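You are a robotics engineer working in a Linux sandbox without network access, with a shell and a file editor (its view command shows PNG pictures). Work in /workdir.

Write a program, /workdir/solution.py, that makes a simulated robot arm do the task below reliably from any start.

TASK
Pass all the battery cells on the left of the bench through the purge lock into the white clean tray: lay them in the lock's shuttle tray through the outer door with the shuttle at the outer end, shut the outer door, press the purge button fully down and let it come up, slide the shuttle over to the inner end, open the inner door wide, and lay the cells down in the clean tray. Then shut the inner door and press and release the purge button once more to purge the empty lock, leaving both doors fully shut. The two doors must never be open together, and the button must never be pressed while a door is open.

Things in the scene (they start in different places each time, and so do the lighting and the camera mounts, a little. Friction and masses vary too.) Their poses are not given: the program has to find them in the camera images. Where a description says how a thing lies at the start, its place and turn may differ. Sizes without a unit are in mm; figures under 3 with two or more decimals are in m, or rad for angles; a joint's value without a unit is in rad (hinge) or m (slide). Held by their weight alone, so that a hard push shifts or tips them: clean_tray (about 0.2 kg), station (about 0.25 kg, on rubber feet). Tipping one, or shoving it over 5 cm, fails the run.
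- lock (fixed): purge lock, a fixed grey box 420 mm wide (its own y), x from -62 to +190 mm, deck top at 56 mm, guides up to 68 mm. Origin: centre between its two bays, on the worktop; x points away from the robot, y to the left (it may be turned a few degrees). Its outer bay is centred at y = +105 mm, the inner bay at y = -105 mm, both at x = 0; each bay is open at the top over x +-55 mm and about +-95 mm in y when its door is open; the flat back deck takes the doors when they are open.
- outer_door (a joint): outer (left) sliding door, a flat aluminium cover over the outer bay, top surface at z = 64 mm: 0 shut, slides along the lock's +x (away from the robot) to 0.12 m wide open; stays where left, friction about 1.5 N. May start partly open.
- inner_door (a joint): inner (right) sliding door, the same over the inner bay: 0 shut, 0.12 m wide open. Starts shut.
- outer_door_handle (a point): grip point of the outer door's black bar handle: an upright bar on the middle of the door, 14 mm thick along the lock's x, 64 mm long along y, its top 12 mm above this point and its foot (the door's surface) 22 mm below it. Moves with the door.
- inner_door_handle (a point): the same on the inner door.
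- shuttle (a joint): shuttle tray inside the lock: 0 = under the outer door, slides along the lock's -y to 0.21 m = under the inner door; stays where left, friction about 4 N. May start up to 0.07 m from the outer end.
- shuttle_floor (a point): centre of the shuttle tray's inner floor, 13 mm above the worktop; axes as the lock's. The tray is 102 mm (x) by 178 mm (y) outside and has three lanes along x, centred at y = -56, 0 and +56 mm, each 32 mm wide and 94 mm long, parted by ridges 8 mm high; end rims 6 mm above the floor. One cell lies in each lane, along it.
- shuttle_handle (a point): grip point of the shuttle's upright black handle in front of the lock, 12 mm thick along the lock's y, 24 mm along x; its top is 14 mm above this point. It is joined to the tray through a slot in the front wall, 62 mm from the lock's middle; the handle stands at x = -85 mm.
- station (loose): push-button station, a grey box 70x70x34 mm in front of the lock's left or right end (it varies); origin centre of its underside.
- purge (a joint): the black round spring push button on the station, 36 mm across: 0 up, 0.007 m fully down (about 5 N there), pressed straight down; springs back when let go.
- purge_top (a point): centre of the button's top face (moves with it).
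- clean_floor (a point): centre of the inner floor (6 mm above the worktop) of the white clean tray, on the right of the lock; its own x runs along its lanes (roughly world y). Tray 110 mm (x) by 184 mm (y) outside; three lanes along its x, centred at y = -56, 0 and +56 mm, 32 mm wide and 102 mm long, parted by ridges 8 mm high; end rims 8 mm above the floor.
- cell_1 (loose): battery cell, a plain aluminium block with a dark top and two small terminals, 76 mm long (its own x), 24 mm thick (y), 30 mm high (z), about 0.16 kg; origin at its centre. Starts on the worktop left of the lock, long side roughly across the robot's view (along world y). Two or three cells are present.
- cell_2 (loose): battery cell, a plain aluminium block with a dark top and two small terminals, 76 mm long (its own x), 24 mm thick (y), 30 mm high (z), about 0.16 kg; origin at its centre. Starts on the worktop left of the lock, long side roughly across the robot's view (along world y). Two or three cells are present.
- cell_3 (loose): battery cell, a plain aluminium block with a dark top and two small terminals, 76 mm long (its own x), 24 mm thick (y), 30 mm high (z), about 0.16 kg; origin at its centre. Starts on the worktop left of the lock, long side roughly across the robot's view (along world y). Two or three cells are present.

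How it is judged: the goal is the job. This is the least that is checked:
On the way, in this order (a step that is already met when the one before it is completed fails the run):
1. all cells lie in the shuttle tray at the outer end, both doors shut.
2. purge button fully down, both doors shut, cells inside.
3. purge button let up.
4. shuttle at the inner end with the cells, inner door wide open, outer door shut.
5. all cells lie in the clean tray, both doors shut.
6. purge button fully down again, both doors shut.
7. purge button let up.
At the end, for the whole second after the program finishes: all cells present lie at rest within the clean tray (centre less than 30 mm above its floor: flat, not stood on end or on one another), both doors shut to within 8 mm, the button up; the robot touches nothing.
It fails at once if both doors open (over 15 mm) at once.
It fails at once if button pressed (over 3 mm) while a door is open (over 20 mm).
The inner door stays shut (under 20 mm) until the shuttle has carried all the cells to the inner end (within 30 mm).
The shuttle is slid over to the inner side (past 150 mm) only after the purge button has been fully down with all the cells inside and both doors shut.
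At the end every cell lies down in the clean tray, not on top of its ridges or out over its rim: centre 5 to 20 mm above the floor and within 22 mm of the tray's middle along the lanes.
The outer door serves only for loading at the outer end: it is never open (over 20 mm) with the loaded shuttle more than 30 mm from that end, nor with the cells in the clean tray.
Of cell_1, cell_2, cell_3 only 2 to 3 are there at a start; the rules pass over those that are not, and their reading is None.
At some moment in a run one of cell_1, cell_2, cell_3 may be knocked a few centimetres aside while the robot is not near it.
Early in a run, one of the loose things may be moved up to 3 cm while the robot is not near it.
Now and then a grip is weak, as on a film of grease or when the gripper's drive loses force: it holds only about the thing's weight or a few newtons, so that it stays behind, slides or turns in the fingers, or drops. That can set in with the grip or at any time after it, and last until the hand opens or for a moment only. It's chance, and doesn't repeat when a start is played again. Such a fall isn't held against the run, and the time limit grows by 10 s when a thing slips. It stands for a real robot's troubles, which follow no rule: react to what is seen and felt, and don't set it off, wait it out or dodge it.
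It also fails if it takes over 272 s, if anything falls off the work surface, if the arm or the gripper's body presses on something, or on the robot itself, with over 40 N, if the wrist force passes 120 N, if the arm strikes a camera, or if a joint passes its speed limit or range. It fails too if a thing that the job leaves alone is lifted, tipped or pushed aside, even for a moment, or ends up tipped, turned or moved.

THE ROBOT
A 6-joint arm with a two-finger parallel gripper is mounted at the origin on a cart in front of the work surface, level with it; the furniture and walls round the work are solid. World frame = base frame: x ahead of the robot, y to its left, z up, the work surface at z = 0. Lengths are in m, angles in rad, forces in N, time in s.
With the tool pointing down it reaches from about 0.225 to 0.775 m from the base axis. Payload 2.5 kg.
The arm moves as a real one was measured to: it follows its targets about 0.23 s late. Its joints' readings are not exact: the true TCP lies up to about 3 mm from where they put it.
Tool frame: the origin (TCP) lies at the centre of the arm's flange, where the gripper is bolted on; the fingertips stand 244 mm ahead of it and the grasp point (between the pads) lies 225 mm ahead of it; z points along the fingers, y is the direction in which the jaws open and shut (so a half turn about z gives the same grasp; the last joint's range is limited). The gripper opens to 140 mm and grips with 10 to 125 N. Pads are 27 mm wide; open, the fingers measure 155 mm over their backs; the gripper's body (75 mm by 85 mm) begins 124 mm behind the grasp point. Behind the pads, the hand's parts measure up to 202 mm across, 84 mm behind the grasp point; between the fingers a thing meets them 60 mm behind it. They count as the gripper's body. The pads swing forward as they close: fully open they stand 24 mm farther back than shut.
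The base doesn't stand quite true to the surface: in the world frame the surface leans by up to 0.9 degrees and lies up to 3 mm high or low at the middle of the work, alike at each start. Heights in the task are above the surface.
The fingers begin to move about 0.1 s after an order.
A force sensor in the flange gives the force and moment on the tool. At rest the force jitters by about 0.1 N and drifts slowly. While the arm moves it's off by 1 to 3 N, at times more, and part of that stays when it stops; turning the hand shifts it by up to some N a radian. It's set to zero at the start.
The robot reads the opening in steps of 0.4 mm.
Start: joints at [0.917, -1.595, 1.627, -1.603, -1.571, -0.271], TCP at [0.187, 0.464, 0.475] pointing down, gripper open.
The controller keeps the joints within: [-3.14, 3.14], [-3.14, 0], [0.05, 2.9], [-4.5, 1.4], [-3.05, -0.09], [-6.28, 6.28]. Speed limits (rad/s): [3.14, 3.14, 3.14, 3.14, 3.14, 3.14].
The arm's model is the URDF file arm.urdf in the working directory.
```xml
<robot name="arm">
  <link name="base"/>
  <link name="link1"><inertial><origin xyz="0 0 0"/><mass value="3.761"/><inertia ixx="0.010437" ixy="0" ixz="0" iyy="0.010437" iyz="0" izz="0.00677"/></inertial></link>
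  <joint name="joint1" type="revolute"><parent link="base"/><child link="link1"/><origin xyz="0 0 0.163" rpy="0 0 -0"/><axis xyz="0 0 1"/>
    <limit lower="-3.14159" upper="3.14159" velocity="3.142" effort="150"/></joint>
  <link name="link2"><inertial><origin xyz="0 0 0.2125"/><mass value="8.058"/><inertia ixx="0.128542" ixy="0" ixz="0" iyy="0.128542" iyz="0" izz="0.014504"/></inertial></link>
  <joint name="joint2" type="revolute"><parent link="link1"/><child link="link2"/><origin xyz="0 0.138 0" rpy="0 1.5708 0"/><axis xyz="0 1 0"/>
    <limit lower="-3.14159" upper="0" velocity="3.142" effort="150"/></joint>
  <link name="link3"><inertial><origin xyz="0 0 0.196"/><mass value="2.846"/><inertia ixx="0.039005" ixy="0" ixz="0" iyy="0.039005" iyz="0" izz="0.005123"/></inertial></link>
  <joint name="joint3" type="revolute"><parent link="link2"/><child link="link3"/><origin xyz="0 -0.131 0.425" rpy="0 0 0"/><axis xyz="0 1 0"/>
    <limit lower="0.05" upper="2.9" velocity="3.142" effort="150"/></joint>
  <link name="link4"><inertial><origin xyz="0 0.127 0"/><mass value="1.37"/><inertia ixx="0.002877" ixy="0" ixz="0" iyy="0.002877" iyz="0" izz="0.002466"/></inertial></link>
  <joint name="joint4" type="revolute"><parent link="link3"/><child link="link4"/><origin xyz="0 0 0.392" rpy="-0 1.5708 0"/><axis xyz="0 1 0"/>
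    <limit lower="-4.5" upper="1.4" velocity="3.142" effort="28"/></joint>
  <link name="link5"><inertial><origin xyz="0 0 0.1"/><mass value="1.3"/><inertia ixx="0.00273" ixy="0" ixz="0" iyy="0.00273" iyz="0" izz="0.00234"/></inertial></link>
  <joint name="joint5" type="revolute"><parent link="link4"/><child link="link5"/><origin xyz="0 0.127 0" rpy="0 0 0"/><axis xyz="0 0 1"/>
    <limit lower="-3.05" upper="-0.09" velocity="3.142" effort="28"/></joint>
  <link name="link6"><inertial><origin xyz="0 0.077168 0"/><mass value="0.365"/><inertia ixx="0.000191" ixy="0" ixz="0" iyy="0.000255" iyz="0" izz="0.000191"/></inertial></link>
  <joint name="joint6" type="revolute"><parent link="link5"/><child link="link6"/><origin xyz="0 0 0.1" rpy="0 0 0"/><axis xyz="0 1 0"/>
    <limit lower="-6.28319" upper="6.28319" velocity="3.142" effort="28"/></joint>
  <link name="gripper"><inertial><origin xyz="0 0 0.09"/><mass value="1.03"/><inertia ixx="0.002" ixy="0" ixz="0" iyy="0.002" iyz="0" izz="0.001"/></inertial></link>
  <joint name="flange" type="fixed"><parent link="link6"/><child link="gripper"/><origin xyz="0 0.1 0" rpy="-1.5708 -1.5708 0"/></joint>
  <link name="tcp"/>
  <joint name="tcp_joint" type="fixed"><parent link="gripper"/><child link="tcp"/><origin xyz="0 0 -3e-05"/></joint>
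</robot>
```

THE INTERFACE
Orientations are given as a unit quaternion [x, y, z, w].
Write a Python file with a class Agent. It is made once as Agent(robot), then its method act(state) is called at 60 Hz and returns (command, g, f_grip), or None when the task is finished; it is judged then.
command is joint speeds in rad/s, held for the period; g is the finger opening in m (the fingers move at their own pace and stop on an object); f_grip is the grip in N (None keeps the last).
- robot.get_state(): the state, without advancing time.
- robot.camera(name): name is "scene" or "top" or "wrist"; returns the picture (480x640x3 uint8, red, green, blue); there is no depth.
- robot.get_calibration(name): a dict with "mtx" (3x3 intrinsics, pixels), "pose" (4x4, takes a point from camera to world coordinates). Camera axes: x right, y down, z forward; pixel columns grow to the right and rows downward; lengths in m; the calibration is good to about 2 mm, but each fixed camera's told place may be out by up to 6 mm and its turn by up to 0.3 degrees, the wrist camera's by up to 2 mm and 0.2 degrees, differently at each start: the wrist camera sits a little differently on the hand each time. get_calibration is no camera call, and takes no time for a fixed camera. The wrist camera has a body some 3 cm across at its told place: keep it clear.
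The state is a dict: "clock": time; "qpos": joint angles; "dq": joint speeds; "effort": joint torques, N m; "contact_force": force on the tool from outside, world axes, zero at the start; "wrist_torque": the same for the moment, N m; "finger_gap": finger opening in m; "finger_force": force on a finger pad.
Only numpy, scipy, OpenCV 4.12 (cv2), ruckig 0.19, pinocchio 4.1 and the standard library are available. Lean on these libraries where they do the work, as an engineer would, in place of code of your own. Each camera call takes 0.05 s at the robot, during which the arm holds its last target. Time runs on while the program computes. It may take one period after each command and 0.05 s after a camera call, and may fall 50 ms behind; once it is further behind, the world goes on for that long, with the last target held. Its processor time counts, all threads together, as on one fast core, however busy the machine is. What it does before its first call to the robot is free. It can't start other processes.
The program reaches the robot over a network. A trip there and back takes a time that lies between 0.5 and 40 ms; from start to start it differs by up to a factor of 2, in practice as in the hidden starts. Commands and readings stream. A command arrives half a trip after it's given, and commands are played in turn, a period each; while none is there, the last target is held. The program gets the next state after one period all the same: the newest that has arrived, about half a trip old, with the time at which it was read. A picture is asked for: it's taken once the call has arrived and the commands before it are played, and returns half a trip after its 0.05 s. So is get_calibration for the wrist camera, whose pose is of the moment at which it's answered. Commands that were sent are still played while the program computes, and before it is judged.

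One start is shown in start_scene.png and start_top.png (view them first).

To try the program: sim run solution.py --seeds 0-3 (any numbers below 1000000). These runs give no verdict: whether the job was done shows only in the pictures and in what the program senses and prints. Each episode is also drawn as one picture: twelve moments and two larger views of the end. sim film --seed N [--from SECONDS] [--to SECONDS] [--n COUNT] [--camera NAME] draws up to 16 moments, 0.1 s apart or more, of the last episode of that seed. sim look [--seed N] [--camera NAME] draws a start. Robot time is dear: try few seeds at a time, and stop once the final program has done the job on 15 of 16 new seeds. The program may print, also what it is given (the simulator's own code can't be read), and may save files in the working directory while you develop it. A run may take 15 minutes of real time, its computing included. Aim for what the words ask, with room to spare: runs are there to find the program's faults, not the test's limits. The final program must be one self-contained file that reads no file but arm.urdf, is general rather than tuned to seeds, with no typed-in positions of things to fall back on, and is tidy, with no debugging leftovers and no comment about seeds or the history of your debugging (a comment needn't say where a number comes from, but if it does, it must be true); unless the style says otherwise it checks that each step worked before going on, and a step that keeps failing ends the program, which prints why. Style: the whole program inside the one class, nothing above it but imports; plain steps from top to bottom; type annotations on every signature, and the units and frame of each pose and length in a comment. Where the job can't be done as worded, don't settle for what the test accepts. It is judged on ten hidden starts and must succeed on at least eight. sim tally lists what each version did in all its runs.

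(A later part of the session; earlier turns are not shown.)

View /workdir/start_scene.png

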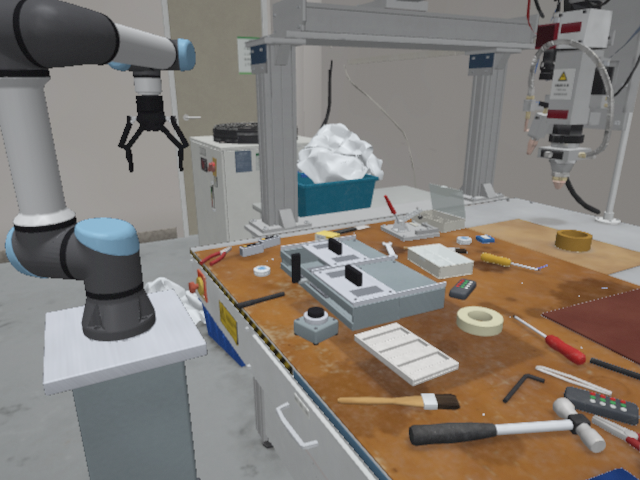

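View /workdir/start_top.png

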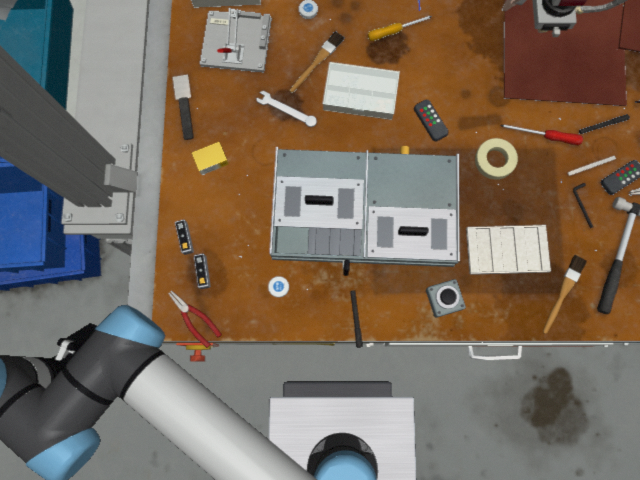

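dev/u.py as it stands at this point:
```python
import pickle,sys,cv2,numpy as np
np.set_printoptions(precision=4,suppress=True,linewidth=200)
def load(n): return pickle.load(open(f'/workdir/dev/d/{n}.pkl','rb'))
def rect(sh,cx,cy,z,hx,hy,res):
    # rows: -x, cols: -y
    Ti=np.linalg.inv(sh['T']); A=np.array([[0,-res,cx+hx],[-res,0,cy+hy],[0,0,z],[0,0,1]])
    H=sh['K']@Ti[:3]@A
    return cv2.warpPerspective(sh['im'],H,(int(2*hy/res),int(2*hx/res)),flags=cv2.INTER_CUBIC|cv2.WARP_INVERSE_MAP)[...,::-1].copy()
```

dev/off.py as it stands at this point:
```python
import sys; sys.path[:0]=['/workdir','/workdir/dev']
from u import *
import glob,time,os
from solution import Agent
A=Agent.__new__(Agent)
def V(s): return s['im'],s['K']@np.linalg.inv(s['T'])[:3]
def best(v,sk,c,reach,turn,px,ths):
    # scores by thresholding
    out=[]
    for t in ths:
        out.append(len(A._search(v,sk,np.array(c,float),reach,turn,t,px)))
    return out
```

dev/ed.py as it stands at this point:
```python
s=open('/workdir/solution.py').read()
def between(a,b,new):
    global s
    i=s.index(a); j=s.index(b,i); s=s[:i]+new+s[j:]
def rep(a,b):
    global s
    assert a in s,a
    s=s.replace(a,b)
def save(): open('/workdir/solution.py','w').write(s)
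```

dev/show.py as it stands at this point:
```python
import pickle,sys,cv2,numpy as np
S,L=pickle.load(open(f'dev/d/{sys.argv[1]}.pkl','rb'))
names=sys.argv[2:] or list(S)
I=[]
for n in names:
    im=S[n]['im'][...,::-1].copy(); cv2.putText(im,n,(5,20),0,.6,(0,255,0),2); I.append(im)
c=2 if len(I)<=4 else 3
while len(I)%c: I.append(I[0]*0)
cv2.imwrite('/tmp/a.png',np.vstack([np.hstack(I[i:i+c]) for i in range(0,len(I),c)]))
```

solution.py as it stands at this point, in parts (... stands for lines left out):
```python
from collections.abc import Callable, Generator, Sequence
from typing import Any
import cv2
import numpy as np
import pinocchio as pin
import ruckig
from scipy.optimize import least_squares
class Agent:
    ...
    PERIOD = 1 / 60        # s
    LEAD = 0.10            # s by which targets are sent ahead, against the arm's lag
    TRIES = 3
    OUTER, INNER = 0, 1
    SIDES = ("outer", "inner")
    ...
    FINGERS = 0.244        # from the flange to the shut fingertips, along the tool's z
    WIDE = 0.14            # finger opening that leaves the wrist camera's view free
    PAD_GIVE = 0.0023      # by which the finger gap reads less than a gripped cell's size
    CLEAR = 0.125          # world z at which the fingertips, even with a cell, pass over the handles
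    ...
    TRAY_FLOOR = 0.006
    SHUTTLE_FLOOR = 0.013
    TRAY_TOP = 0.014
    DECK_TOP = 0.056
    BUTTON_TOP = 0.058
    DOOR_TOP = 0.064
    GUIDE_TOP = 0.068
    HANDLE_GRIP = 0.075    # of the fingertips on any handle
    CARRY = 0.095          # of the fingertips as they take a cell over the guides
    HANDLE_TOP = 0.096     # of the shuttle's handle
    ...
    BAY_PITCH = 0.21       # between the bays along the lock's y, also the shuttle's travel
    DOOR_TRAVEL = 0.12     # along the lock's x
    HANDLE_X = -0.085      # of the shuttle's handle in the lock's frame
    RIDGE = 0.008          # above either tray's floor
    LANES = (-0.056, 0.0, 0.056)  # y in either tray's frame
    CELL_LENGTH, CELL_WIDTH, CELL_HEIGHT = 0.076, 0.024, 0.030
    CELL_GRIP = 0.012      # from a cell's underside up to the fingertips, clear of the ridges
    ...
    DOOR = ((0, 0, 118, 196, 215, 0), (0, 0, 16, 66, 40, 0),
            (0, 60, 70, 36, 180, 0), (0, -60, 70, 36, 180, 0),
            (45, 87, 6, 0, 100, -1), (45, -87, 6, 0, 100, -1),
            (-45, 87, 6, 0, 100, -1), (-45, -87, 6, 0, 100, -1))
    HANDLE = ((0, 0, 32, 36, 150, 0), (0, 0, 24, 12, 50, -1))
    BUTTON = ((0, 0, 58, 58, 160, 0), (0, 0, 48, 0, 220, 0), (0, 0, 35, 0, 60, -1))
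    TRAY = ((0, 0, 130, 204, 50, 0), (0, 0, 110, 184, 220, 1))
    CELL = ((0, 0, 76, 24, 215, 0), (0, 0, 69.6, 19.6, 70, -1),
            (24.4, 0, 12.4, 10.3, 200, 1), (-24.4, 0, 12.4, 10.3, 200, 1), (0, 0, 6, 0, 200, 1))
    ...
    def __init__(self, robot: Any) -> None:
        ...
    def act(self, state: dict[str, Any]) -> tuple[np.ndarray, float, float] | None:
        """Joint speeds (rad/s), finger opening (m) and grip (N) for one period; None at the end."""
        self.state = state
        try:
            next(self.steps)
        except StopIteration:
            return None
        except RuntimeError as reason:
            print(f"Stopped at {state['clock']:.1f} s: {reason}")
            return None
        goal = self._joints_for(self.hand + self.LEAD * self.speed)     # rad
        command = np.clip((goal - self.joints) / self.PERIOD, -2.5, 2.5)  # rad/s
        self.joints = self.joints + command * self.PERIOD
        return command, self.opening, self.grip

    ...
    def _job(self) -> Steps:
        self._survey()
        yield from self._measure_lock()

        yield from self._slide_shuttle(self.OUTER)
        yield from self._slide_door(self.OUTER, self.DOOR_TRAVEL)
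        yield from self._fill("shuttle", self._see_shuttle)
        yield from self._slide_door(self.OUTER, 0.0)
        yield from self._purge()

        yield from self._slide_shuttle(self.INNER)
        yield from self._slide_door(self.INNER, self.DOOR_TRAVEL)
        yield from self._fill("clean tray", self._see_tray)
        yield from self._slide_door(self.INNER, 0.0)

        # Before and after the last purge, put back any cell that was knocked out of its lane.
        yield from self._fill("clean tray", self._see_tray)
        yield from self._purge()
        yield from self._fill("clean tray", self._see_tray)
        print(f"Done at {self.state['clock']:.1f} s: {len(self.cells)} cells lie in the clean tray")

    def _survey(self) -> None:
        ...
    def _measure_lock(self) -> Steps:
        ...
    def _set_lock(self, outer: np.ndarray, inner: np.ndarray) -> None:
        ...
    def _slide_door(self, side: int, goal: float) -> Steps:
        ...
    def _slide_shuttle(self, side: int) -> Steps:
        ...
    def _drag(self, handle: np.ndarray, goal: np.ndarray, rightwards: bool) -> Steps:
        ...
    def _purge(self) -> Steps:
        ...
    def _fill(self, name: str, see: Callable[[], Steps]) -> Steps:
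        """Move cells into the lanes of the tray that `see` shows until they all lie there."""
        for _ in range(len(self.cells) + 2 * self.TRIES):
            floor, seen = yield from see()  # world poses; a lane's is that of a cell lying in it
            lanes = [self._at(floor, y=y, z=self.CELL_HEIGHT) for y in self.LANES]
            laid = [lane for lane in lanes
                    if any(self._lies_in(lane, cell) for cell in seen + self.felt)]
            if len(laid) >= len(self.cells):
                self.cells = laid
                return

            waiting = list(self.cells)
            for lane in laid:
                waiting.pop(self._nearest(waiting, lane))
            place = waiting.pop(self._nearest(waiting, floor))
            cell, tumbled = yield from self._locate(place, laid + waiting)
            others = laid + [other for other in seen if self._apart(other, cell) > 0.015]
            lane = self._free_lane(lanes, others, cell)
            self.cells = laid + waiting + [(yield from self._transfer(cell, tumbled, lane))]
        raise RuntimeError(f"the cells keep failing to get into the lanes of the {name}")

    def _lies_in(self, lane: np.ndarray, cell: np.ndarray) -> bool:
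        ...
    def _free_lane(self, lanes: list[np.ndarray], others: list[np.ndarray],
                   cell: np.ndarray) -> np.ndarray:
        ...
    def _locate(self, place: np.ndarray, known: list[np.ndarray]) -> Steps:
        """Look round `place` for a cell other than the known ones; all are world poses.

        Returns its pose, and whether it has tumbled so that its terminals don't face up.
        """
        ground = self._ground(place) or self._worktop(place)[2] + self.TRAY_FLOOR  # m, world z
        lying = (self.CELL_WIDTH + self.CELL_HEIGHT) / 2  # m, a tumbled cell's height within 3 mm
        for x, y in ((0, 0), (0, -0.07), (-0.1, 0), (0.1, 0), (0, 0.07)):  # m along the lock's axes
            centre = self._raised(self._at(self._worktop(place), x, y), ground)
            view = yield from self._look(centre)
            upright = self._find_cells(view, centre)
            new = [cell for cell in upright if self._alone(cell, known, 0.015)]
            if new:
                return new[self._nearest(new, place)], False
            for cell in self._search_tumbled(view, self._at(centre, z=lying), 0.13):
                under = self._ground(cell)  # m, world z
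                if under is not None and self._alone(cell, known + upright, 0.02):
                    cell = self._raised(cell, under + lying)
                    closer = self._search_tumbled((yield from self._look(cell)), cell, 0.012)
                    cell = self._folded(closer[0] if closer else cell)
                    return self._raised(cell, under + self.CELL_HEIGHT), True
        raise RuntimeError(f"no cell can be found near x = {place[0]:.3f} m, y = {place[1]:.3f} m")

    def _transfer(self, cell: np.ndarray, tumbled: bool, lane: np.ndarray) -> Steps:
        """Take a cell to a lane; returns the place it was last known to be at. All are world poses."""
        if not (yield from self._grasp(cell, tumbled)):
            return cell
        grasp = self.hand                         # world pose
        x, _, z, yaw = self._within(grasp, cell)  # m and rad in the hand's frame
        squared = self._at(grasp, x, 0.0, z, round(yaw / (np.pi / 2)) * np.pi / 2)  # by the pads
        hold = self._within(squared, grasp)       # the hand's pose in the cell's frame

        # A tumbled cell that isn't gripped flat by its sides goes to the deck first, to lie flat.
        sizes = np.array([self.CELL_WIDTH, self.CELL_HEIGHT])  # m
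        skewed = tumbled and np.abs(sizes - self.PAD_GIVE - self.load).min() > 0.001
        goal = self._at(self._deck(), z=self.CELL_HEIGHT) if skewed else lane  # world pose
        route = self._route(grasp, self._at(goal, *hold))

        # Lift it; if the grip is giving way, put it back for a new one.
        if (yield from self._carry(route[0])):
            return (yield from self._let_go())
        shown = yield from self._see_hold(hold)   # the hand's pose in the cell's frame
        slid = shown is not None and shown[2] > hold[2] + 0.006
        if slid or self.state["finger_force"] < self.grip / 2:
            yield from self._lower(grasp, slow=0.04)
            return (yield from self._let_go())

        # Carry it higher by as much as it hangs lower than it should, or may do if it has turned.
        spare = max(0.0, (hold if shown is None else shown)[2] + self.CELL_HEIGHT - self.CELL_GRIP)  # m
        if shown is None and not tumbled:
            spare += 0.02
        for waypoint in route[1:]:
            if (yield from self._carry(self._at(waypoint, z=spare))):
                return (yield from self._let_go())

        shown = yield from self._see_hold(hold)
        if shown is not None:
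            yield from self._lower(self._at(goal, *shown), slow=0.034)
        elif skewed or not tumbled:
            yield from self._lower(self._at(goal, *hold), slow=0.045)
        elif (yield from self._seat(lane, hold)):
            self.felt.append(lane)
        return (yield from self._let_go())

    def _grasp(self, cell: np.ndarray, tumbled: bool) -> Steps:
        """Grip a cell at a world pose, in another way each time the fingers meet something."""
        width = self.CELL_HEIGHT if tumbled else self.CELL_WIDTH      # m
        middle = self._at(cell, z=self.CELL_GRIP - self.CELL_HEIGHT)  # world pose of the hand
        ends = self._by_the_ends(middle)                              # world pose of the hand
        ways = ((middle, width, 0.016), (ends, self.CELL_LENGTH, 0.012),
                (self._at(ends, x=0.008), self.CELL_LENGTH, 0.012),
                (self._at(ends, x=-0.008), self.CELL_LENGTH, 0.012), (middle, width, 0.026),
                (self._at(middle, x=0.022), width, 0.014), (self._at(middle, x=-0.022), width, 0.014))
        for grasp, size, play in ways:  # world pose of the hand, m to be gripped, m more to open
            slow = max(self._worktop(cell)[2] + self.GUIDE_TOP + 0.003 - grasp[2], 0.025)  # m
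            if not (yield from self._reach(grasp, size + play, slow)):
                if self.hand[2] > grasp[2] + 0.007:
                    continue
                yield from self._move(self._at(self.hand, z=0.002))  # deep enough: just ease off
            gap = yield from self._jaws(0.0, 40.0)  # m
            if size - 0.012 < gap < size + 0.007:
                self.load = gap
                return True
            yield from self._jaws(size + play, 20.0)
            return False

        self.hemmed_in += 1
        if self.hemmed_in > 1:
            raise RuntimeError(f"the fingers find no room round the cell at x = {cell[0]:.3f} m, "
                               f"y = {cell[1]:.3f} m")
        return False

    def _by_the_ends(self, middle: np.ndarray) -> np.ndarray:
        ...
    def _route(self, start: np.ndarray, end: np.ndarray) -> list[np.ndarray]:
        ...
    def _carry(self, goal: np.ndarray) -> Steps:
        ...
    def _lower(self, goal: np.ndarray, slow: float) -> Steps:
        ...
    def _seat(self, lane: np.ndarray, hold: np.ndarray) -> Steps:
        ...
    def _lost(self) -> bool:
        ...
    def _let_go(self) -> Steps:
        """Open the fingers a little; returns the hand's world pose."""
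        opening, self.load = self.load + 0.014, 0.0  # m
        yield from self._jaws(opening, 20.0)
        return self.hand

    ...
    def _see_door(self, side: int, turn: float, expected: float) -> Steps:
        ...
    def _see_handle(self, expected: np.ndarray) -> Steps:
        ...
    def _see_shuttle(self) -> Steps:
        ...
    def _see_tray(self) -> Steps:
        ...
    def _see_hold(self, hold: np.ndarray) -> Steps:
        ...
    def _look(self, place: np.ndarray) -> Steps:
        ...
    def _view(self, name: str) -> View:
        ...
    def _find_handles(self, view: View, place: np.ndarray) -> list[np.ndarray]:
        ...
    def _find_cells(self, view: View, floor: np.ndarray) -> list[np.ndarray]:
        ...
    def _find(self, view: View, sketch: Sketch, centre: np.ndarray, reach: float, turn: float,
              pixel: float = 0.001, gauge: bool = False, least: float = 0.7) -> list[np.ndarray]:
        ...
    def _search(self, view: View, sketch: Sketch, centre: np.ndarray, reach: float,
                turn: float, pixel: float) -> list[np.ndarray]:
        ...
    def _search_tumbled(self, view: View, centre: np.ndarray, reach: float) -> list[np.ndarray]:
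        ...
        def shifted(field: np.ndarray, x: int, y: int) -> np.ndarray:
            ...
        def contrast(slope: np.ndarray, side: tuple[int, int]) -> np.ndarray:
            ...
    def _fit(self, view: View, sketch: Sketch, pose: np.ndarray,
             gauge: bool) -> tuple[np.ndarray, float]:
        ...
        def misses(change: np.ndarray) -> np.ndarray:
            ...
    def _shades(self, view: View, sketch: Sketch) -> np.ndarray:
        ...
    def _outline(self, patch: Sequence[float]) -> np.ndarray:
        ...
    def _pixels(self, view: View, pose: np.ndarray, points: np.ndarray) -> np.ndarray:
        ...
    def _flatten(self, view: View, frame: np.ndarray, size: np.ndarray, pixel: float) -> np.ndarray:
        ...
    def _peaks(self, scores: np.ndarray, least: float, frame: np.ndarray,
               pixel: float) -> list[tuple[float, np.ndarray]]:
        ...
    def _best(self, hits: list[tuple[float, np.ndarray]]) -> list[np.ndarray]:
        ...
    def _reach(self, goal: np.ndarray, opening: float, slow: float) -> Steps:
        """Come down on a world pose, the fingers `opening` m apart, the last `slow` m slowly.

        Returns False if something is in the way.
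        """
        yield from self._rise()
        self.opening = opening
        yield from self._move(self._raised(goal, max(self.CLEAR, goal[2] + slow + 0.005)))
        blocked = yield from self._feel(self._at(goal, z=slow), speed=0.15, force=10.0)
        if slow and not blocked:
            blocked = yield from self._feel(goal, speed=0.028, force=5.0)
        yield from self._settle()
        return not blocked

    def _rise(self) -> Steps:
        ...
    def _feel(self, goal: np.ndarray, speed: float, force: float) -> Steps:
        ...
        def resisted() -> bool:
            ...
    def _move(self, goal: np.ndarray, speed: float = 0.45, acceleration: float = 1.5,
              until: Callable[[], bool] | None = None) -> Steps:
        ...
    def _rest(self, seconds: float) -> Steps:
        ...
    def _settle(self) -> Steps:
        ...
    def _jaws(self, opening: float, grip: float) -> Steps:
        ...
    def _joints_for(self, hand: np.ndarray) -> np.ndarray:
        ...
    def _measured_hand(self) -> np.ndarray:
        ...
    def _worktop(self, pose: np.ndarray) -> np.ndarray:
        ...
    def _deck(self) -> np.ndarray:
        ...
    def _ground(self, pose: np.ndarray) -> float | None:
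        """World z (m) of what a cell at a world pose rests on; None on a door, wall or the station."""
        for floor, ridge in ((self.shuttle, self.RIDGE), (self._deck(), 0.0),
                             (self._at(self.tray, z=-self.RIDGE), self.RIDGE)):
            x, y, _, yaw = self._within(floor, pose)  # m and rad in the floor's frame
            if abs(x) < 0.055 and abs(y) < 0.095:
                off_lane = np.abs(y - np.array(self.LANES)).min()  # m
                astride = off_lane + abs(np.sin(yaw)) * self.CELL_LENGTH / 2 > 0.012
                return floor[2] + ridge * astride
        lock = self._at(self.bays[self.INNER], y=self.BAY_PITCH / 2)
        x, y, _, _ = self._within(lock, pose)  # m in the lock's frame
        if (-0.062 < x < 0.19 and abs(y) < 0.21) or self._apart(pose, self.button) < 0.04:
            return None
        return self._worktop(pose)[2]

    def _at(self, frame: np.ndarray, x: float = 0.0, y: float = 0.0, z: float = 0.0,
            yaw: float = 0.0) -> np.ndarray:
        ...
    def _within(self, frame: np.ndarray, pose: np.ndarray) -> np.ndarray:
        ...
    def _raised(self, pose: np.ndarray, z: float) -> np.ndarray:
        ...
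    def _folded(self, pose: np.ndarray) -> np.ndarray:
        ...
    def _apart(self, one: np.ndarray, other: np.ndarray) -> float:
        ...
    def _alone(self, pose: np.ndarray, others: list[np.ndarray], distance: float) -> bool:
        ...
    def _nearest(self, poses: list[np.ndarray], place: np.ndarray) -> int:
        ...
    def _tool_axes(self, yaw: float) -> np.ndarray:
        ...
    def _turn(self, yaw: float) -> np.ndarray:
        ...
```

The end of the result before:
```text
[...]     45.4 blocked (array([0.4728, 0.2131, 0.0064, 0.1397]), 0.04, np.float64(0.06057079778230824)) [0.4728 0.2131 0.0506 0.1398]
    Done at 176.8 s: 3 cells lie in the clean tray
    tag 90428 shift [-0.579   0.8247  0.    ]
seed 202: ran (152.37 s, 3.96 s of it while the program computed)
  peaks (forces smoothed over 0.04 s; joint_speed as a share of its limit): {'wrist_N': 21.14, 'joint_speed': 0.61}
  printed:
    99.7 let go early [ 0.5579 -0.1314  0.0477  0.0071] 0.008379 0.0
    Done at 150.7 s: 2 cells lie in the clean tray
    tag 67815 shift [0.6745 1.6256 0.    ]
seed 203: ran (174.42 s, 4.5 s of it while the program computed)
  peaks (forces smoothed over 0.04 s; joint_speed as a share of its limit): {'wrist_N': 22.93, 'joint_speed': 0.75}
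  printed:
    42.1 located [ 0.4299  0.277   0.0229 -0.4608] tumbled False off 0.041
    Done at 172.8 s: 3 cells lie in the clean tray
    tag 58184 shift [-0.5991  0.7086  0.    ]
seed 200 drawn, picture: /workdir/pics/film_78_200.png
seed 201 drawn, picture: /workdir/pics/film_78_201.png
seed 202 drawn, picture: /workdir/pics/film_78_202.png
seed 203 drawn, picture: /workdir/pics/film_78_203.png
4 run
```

```bash
cd /workdir; python - <<'E'
import sys; sys.path.insert(0,'dev')
from u import *
def at(f,t):
    S,L=load(f); k=min(S,key=lambda k:abs(S[k]['t']-t)); im=S[k]['im'][...,::-1].copy(); cv2.putText(im,f'{f} {t}',(5,20),0,.6,(0,255,0),2); return im
I=[at('r90428',42.1),at('r95007',26.9),at('r63224',129.4),at('r90428',180),at('r95007',150),at('r67815',152),at('r58184',175),at('r63224',215),at('r58184',42)]
cv2.imwrite('/tmp/a.png',np.vstack([np.hstack(I[i:i+3]) for i in (0,3,6)]))
S,L=load('r67815')
for r in L[(L[:,0]>98.2)&(L[:,0]<99.9)][::4]: print('%.2f'%r[0],np.round(r[5:8]*1000,1),np.round(r[8:11],1),round(r[11]*1000,1),round(r[12],1))
E
```

View /tmp/a.png

```text
98.22 [ 557.8 -131.4   34.2] [ 1.7 -0.1  0.1] 39.9 0.0
98.28 [ 557.8 -131.4   32.3] [ 1.7 -0.8  0.3] 39.9 0.0
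98.35 [ 557.7 -131.4   30.4] [ 1.2  0.  -0.1] 39.9 0.0
98.42 [ 557.8 -131.4   28.6] [ 1.5 -0.4  0.2] 39.9 0.0
98.48 [ 557.7 -131.4   26.7] [ 1.9  0.2 -0. ] 39.9 0.0
98.55 [ 557.7 -131.4   24.9] [ 2.2 -0.6 -0.3] 39.9 0.0
98.62 [ 557.7 -131.4   23. ] [ 1.8 -0.8  0.1] 39.9 0.0
98.68 [ 557.7 -131.4   21.5] [ 1.3 -0.6 -0.1] 39.9 0.0
98.75 [ 557.7 -131.3   20.7] [ 1.4 -0.4 -0.3] 39.9 0.0
98.82 [ 557.7 -131.4   20.4] [ 1.5 -0.1 -0.2] 39.9 0.0
98.88 [ 557.7 -131.4   20.2] [ 1.5 -0.4 -0.4] 39.9 0.0
98.95 [ 557.7 -131.4   20.2] [ 1.7 -0.4 -0.1] 39.9 0.0
99.02 [ 557.7 -131.4   20.1] [ 1.9 -0.1 -0.3] 39.9 0.0
99.08 [ 557.7 -131.4   20.1] [ 1.7 -0.1 -0.4] 29.9 0.0
99.15 [ 558.  -131.4   20.4] [2.2 0.2 2.1] 21.9 40.0
99.22 [ 557.9 -131.4   20.3] [1.4 0.1 2.6] 21.9 40.0
99.28 [ 558.  -131.4   20.4] [1.7 0.4 2.6] 21.9 40.0
99.35 [ 558.  -131.5   20.3] [ 1.9 -0.1  2.2] 21.9 40.1
99.42 [ 557.7 -131.4   20.4] [ 1.1 -0.2 -1. ] 23.5 7.9
99.48 [ 557.6 -131.4   21.6] [ 1.8 -0.7 -1.7] 23.9 4.3
99.55 [ 557.5 -131.3   24.9] [ 2.2 -0.3 -1.6] 23.9 4.0
99.62 [ 557.6 -131.3   31.1] [ 1.2 -0.4 -1.2] 23.9 3.5
99.68 [ 557.7 -131.4   40. ] [ 0.7  1.2 -0.5] 23.9 2.2
99.75 [ 558.  -131.5   50.5] [ 0.9 -0.5  0.3] 2.8 0.0
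99.82 [ 558.2 -131.6   60. ] [ 1.6 -0.7  4.7] 0.0 0.0
99.88 [ 557.9 -131.4   59.5] [ 1.7 -0.4  0.7] 10.0 0.0
```

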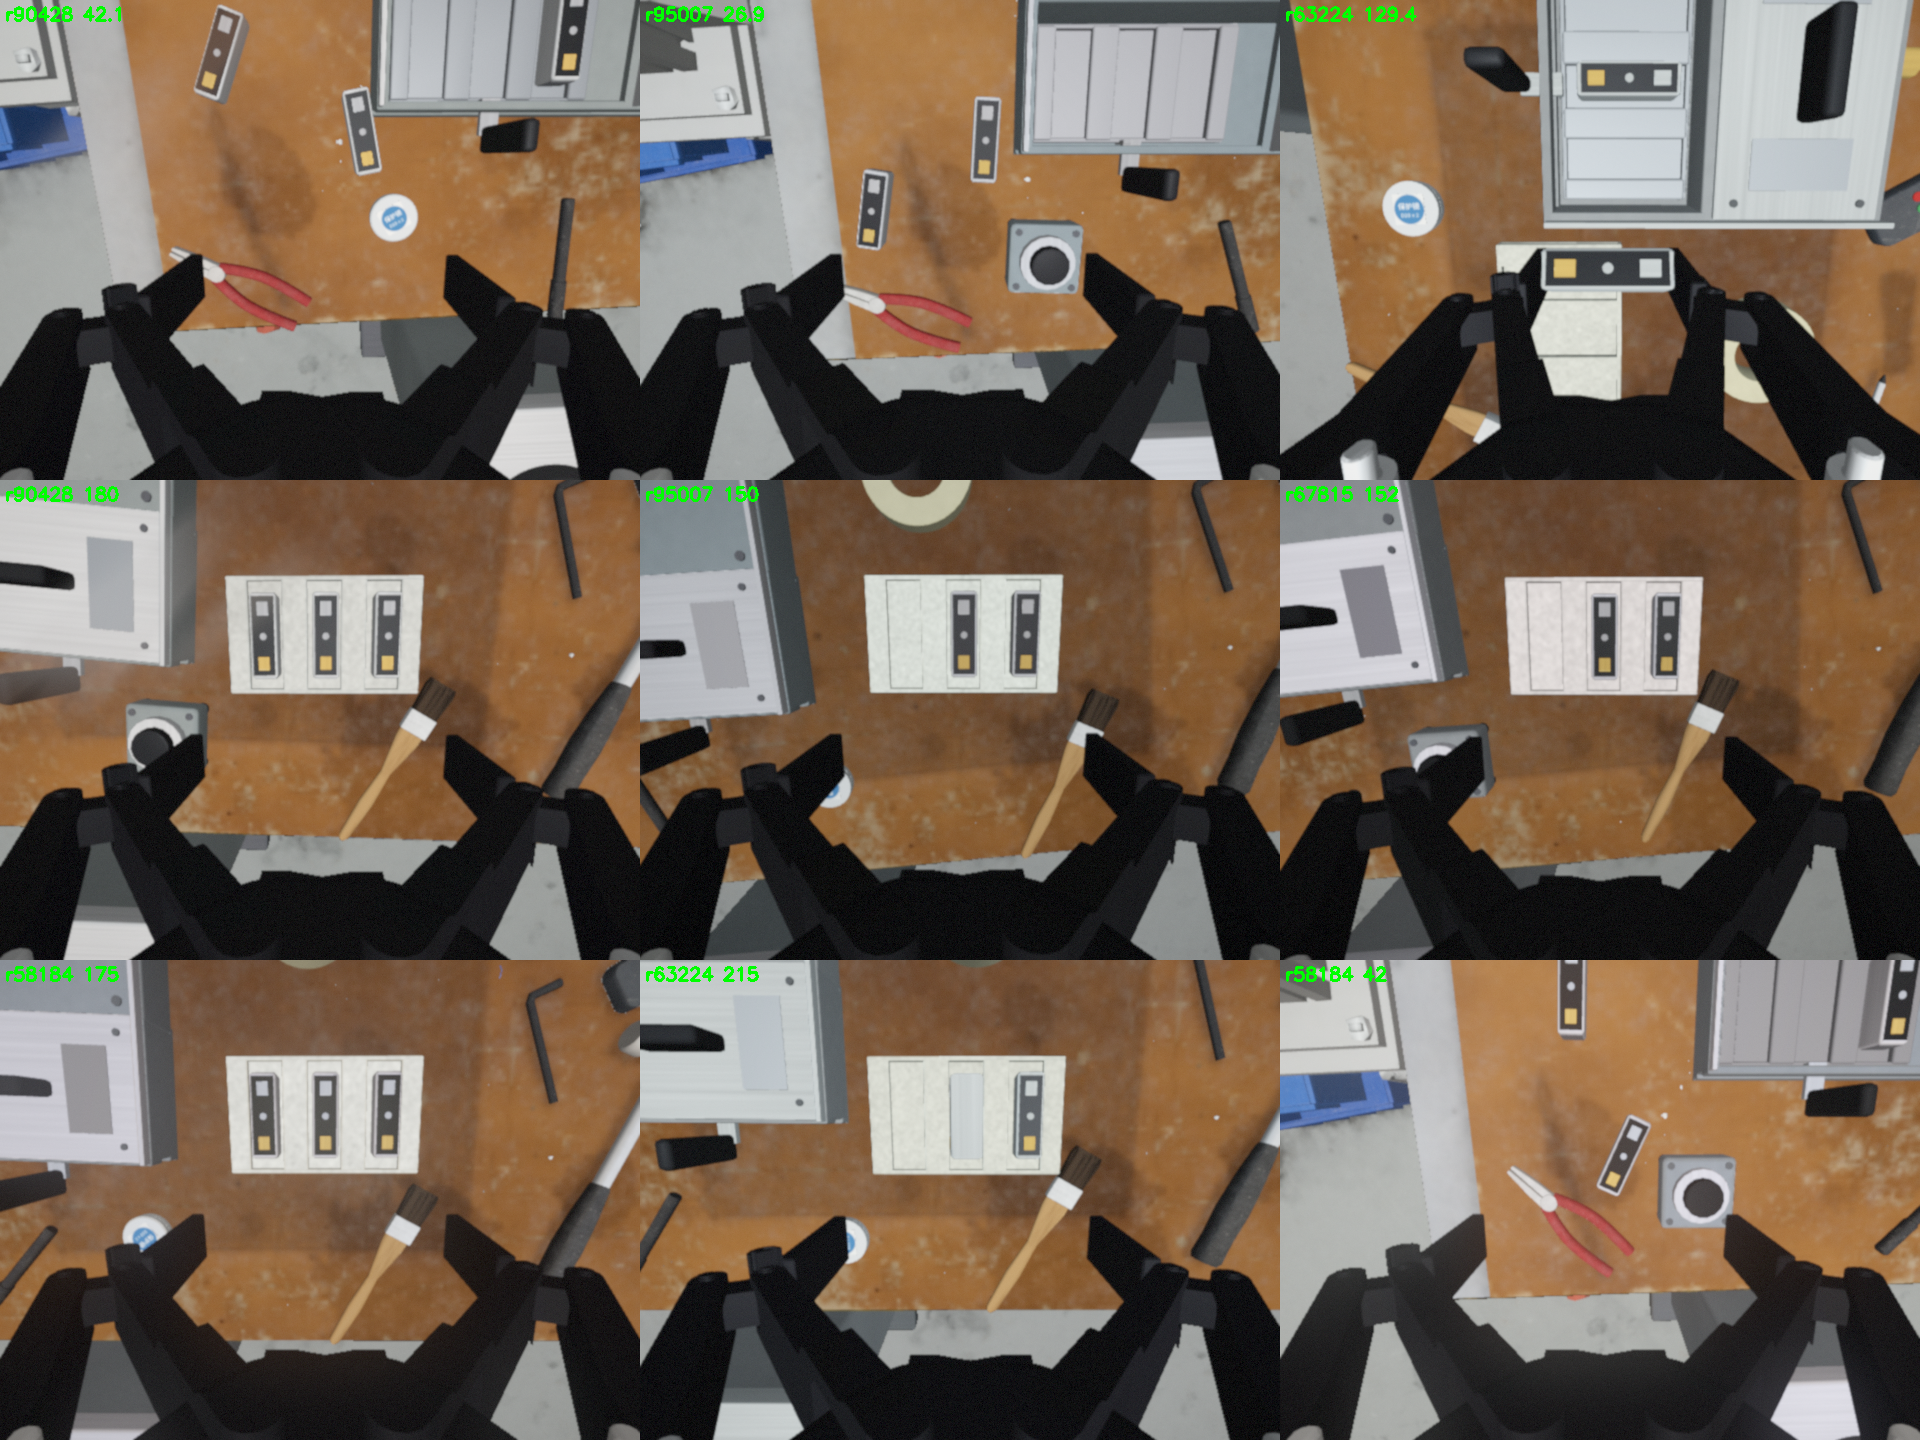

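```bash
cd /workdir; awk '$1>112 && $1<143' dev/d/r63224.txt | cut -c1-130; python - <<'E'
import sys; sys.path.insert(0,'dev')
from off import *
S,L=load('r63224'); k=min(S,key=lambda k:abs(S[k]['t']-129.4)); s=S[k]; v=(s['im'],s['P']); hold=np.array([0,-.008,-.022,np.pi/2])
e=A._at(A._at(s['hand'],z=-.006,yaw=-hold[3]),*-hold[:3]); print(s['hand'],e)
for p in A._search(v,A.CELL,e,.04,0,.001): print(p,A._fit(v,A.CELL,p,True))
E
```

```text
112.7 view 26 wrist [ 0.444  -0.2682  0.14   -0.0037]
112.7    fit ['CELL'] [ 0.5254 -0.2414  0.031  -0.002 ] 0.73
112.7 TRANSFER [ 0.5254 -0.2414  0.031  -0.002 ] False [ 0.4821 -0.4034  0.0363  0.0007]
114.4 feel (0.15, 10.0) False left mm [0. 0. 0.] dF [-0.6818 -0.2107  0.1266]
115.5 feel (0.028, 5.0) True left mm [ -0.0532   0.0296 -40.2852] dF [ 0.8324 -0.4787  0.8704]
118.8 feel (0.15, 10.0) False left mm [0. 0. 0.] dF [-0.4289  0.8006 -0.3885]
119.6 feel (0.028, 5.0) True left mm [ -0.0525   0.0427 -49.4267] dF [-0.2126 -0.5539  2.3843]
121.8 feel (0.15, 10.0) False left mm [0. 0. 0.] dF [ 0.0712 -1.3378 -0.8755]
122.7 feel (0.028, 5.0) True left mm [ -0.0329  -0.0198 -49.8254] dF [ 0.0848 -0.0042  0.5633]
125.0 feel (0.15, 10.0) False left mm [0. 0. 0.] dF [ 0.0114  0.2402 -0.9406]
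127.5 feel (0.028, 5.0) False left mm [0. 0. 0.] dF [-0.4876  0.236   0.922 ]
128.2 jaws (0.0, 40.0) 0.074613 40.7 [0.9571 1.6185 4.411 ]
129.4 view 27 wrist [ 0.5254 -0.2494  0.0938  1.5688]
129.4    fit ['CELL'] [ 0.5258 -0.2418  0.124  -0.0028] 0.68
129.4 hold [ 0.     -0.008  -0.022   1.5708] None 41.3
131.1 view 28 wrist [ 0.4821 -0.4114  0.1138  1.5715]
131.1    fit ['CELL'] [ 0.4825 -0.4038  0.1441  0.0001] 0.67
131.1 hold [ 0.     -0.008  -0.022   1.5708] None 41.3
132.2 feel (0.08, 8.0) False left mm [0. 0. 0.] dF [ 0.6137 -1.182   0.171 ]
135.1 feel (0.02, 4.0) True left mm [-0.0037 -0.0262 -7.4163] dF [0.0894 0.6697 4.    ]
135.5 jaws (0.088613, 20.0) 0.088578 0.0 [0.9311 0.2839 0.4513]
135.5 END [ 0.4821 -0.4114  0.0098  1.5715]
138.0 view 29 wrist [ 0.4133 -0.3475  0.14    0.0007]
138.0    fit ['TRAY'] [ 0.4823 -0.348   0.0143  0.0025] 1.0
139.2 view 30 wrist [ 0.4133 -0.4112  0.14   -0.0037]
140.9 view 31 wrist [ 0.4131 -0.4812  0.14   -0.0037]
142.6 view 32 wrist [ 0.4133 -0.4065  0.14    0.0618]
142.6 TRANSFER [ 0.4819 -0.4033  0.0363 -0.0037] True [ 0.4822 -0.292   0.0363  0.0025]
[ 0.5254 -0.2494  0.0938  1.5688] [ 0.5254 -0.2414  0.1098 -0.002 ]
[ 0.5254 -0.2464  0.1098 -0.002 ] (array([ 0.5258, -0.2418,  0.124 , -0.0028]), np.float64(0.6785714285714286))
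```

```bash
cd /workdir; python - <<'E'
import sys; sys.path.insert(0,'dev')
from ed import *
rep('''            slow = max(self._worktop(cell)''','''            tips = [self._at(grasp, x, side * ((size + play) / 2 + 0.0075))  # their outer corners
                    for x in (-0.0135, 0.0135) for side in (-1, 1)]
            if any(self._ground(tip) is None for tip in tips):
                continue  # a finger would land on a wall of the lock, or on the button
            slow = max(self._worktop(cell)''')
rep('''            upright = self._find_cells(view, centre)
''','''            if self._apart(centre, self.button) < 0.12:  # the station may have been moved
                top = self._at(self._worktop(self.button), z=self.BUTTON_TOP)
                self.button = (self._find(view, self.BUTTON, top, 0.045, 0.0) + [self.button])[0]
            upright = self._find_cells(view, centre)
''')
rep('speed=0.028, force=5.0','speed=0.025, force=5.0')
rep('''            print(f"Stopped at {state['clock']:.1f} s: {reason}")
''','''            self._say(f"stopped: {reason}")
''')
rep('''        print(f"Done at {self.state['clock']:.1f} s: {len(self.cells)} cells lie in the clean tray")
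''','''        self._say(f"done: {len(self.cells)} cells lie in the clean tray")

    def _say(self, news: str) -> None:
        print(f"{self.state['clock']:.1f} s: {news}")
''')
rep('''            others = laid + [other''','''            if tumbled or self._apart(cell, place) > 0.02:
                self._say("a cell has tumbled" if tumbled else "a cell has been moved")
            others = laid + [other''')
rep('''            yield from self._lower(grasp, slow=0.04)
''','''            self._say("the grip is giving way")
            yield from self._lower(grasp, slow=0.04)
''')
rep('''        opening, self.load = self.load + 0.014''','''        if self._lost():
            self._say("a cell has slipped out of the fingers")
        opening, self.load = self.load + 0.014''')
rep('''"""World z (m) of what a cell at a world pose rests on; None on a door, wall or the station."""''','''"""World z (m) a cell at a world pose would rest on; None on a door, wall or the station."""''')
save()
E
awk 'length>106' solution.py; time sim run solution.py --seeds 300-307
```

```text
seed 300: ran (144.09 s, 3.01 s of it while the program computed)
  peaks (forces smoothed over 0.04 s; joint_speed as a share of its limit): {'wrist_N': 22.66, 'joint_speed': 0.59}
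  printed:
    42.1 s: a cell has been moved
    142.5 s: done: 2 cells lie in the clean tray
seed 301: ran (183.18 s, 4.47 s of it while the program computed)
  peaks (forces smoothed over 0.04 s; joint_speed as a share of its limit): {'wrist_N': 22.83, 'joint_speed': 0.58}
  printed:
    25.9 s: a cell has been moved
    47.6 s: a cell has slipped out of the fingers
    181.5 s: done: 3 cells lie in the clean tray
seed 302: ran (146.42 s, 3.64 s of it while the program computed)
  peaks (forces smoothed over 0.04 s; joint_speed as a share of its limit): {'wrist_N': 19.42, 'joint_speed': 0.68}
  printed:
    144.7 s: done: 2 cells lie in the clean tray
seed 303: ran (174.35 s, 4.33 s of it while the program computed)
  peaks (forces smoothed over 0.04 s; joint_speed as a share of its limit): {'wrist_N': 21.47, 'joint_speed': 0.61}
  printed:
    172.7 s: done: 3 cells lie in the clean tray
seed 304: ran (178.25 s, 4.55 s of it while the program computed)
  peaks (forces smoothed over 0.04 s; joint_speed as a share of its limit): {'wrist_N': 20.11, 'joint_speed': 0.75}
  printed:
    176.7 s: done: 3 cells lie in the clean tray
seed 305: ran (155.72 s, 4.04 s of it while the program computed)
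  peaks (forces smoothed over 0.04 s; joint_speed as a share of its limit): {'wrist_N': 22.38, 'joint_speed': 0.6}
  printed:
    49.5 s: a cell has slipped out of the fingers
    154.0 s: done: 2 cells lie in the clean tray
seed 306: ran (191.99 s, 5.14 s of it while the program computed)
  peaks (forces smoothed over 0.04 s; joint_speed as a share of its limit): {'wrist_N': 21.86, 'joint_speed': 0.69}
  printed:
    33.5 s: the grip is giving way
    73.0 s: a cell has been moved
    190.5 s: done: 3 cells lie in the clean tray
seed 307: ran (176.11 s, 4.47 s of it while the program computed)
  peaks (forces smoothed over 0.04 s; joint_speed as a share of its limit): {'wrist_N': 19.64, 'joint_speed': 0.61}
  printed:
    174.6 s: done: 3 cells lie in the clean tray
seed 300 drawn, picture: /workdir/pics/film_86_300.png
seed 301 drawn, picture: /workdir/pics/film_86_301.png
seed 302 drawn, picture: /workdir/pics/film_86_302.png
seed 303 drawn, picture: /workdir/pics/film_86_303.png
seed 304 drawn, picture: /workdir/pics/film_86_304.png
seed 305 drawn, picture: /workdir/pics/film_86_305.png
seed 306 drawn, picture: /workdir/pics/film_86_306.png
seed 307 drawn, picture: /workdir/pics/film_86_307.png
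8 run

real	11m31.670s
user	0m0.029s
sys	0m0.014s
```

```bash
cd /workdir; sim run solution.py --seeds 308-315; python - <<'E'
import cv2,glob,numpy as np
for n,R in (('a',range(300,308)),('b',range(308,316))):
    I=[]
    for s in R:
        im=cv2.imread(glob.glob(f'pics/film_*_{s}.png')[0])[675:]; im=np.hstack([im[40:280,100:480],im[60:300,700:1170]]); cv2.putText(im,str(s),(5,20),0,.7,(0,255,0),2); I.append(im)
    cv2.imwrite(f'/tmp/{n}.png',np.vstack([np.hstack(I[i:i+2]) for i in range(0,8,2)]))
E
```

View /tmp/a.png

View /tmp/b.png

```text
seed 308: ran (186.08 s, 4.62 s of it while the program computed)
  peaks (forces smoothed over 0.04 s; joint_speed as a share of its limit): {'wrist_N': 21.86, 'joint_speed': 0.7}
  printed:
    48.1 s: a cell has slipped out of the fingers
    184.5 s: done: 3 cells lie in the clean tray
seed 309: ran (146.27 s, 3.57 s of it while the program computed)
  peaks (forces smoothed over 0.04 s; joint_speed as a share of its limit): {'wrist_N': 25.42, 'joint_speed': 0.74}
  printed:
    43.5 s: a cell has been moved
    144.7 s: done: 2 cells lie in the clean tray
seed 310: ran (145.57 s, 3.88 s of it while the program computed)
  peaks (forces smoothed over 0.04 s; joint_speed as a share of its limit): {'wrist_N': 24.4, 'joint_speed': 0.6}
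  printed:
    43.1 s: a cell has been moved
    143.9 s: done: 2 cells lie in the clean tray
seed 311: ran (177.41 s, 4.79 s of it while the program computed)
  peaks (forces smoothed over 0.04 s; joint_speed as a share of its limit): {'wrist_N': 19.41, 'joint_speed': 0.72}
  printed:
    42.7 s: a cell has been moved
    175.8 s: done: 3 cells lie in the clean tray
seed 312: ran (178.04 s, 4.31 s of it while the program computed)
  peaks (forces smoothed over 0.04 s; joint_speed as a share of its limit): {'wrist_N': 19.27, 'joint_speed': 0.62}
  printed:
    60.7 s: a cell has been moved
    176.5 s: done: 3 cells lie in the clean tray
seed 313: ran (145.64 s, 3.27 s of it while the program computed)
  peaks (forces smoothed over 0.04 s; joint_speed as a share of its limit): {'wrist_N': 23.52, 'joint_speed': 0.59}
  printed:
    144.1 s: done: 2 cells lie in the clean tray
seed 314: ran (147.94 s, 3.08 s of it while the program computed)
  peaks (forces smoothed over 0.04 s; joint_speed as a share of its limit): {'wrist_N': 20.23, 'joint_speed': 0.7}
  printed:
    43.8 s: a cell has been moved
    146.4 s: done: 2 cells lie in the clean tray
seed 315: ran (147.16 s, 3.32 s of it while the program computed)
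  peaks (forces smoothed over 0.04 s; joint_speed as a share of its limit): {'wrist_N': 23.32, 'joint_speed': 0.7}
  printed:
    145.6 s: done: 2 cells lie in the clean tray
seed 308 drawn, picture: /workdir/pics/film_94_308.png
seed 309 drawn, picture: /workdir/pics/film_94_309.png
seed 310 drawn, picture: /workdir/pics/film_94_310.png
seed 311 drawn, picture: /workdir/pics/film_94_311.png
seed 312 drawn, picture: /workdir/pics/film_94_312.png
seed 313 drawn, picture: /workdir/pics/film_94_313.png
seed 314 drawn, picture: /workdir/pics/film_94_314.png
seed 315 drawn, picture: /workdir/pics/film_94_315.png
8 run
```

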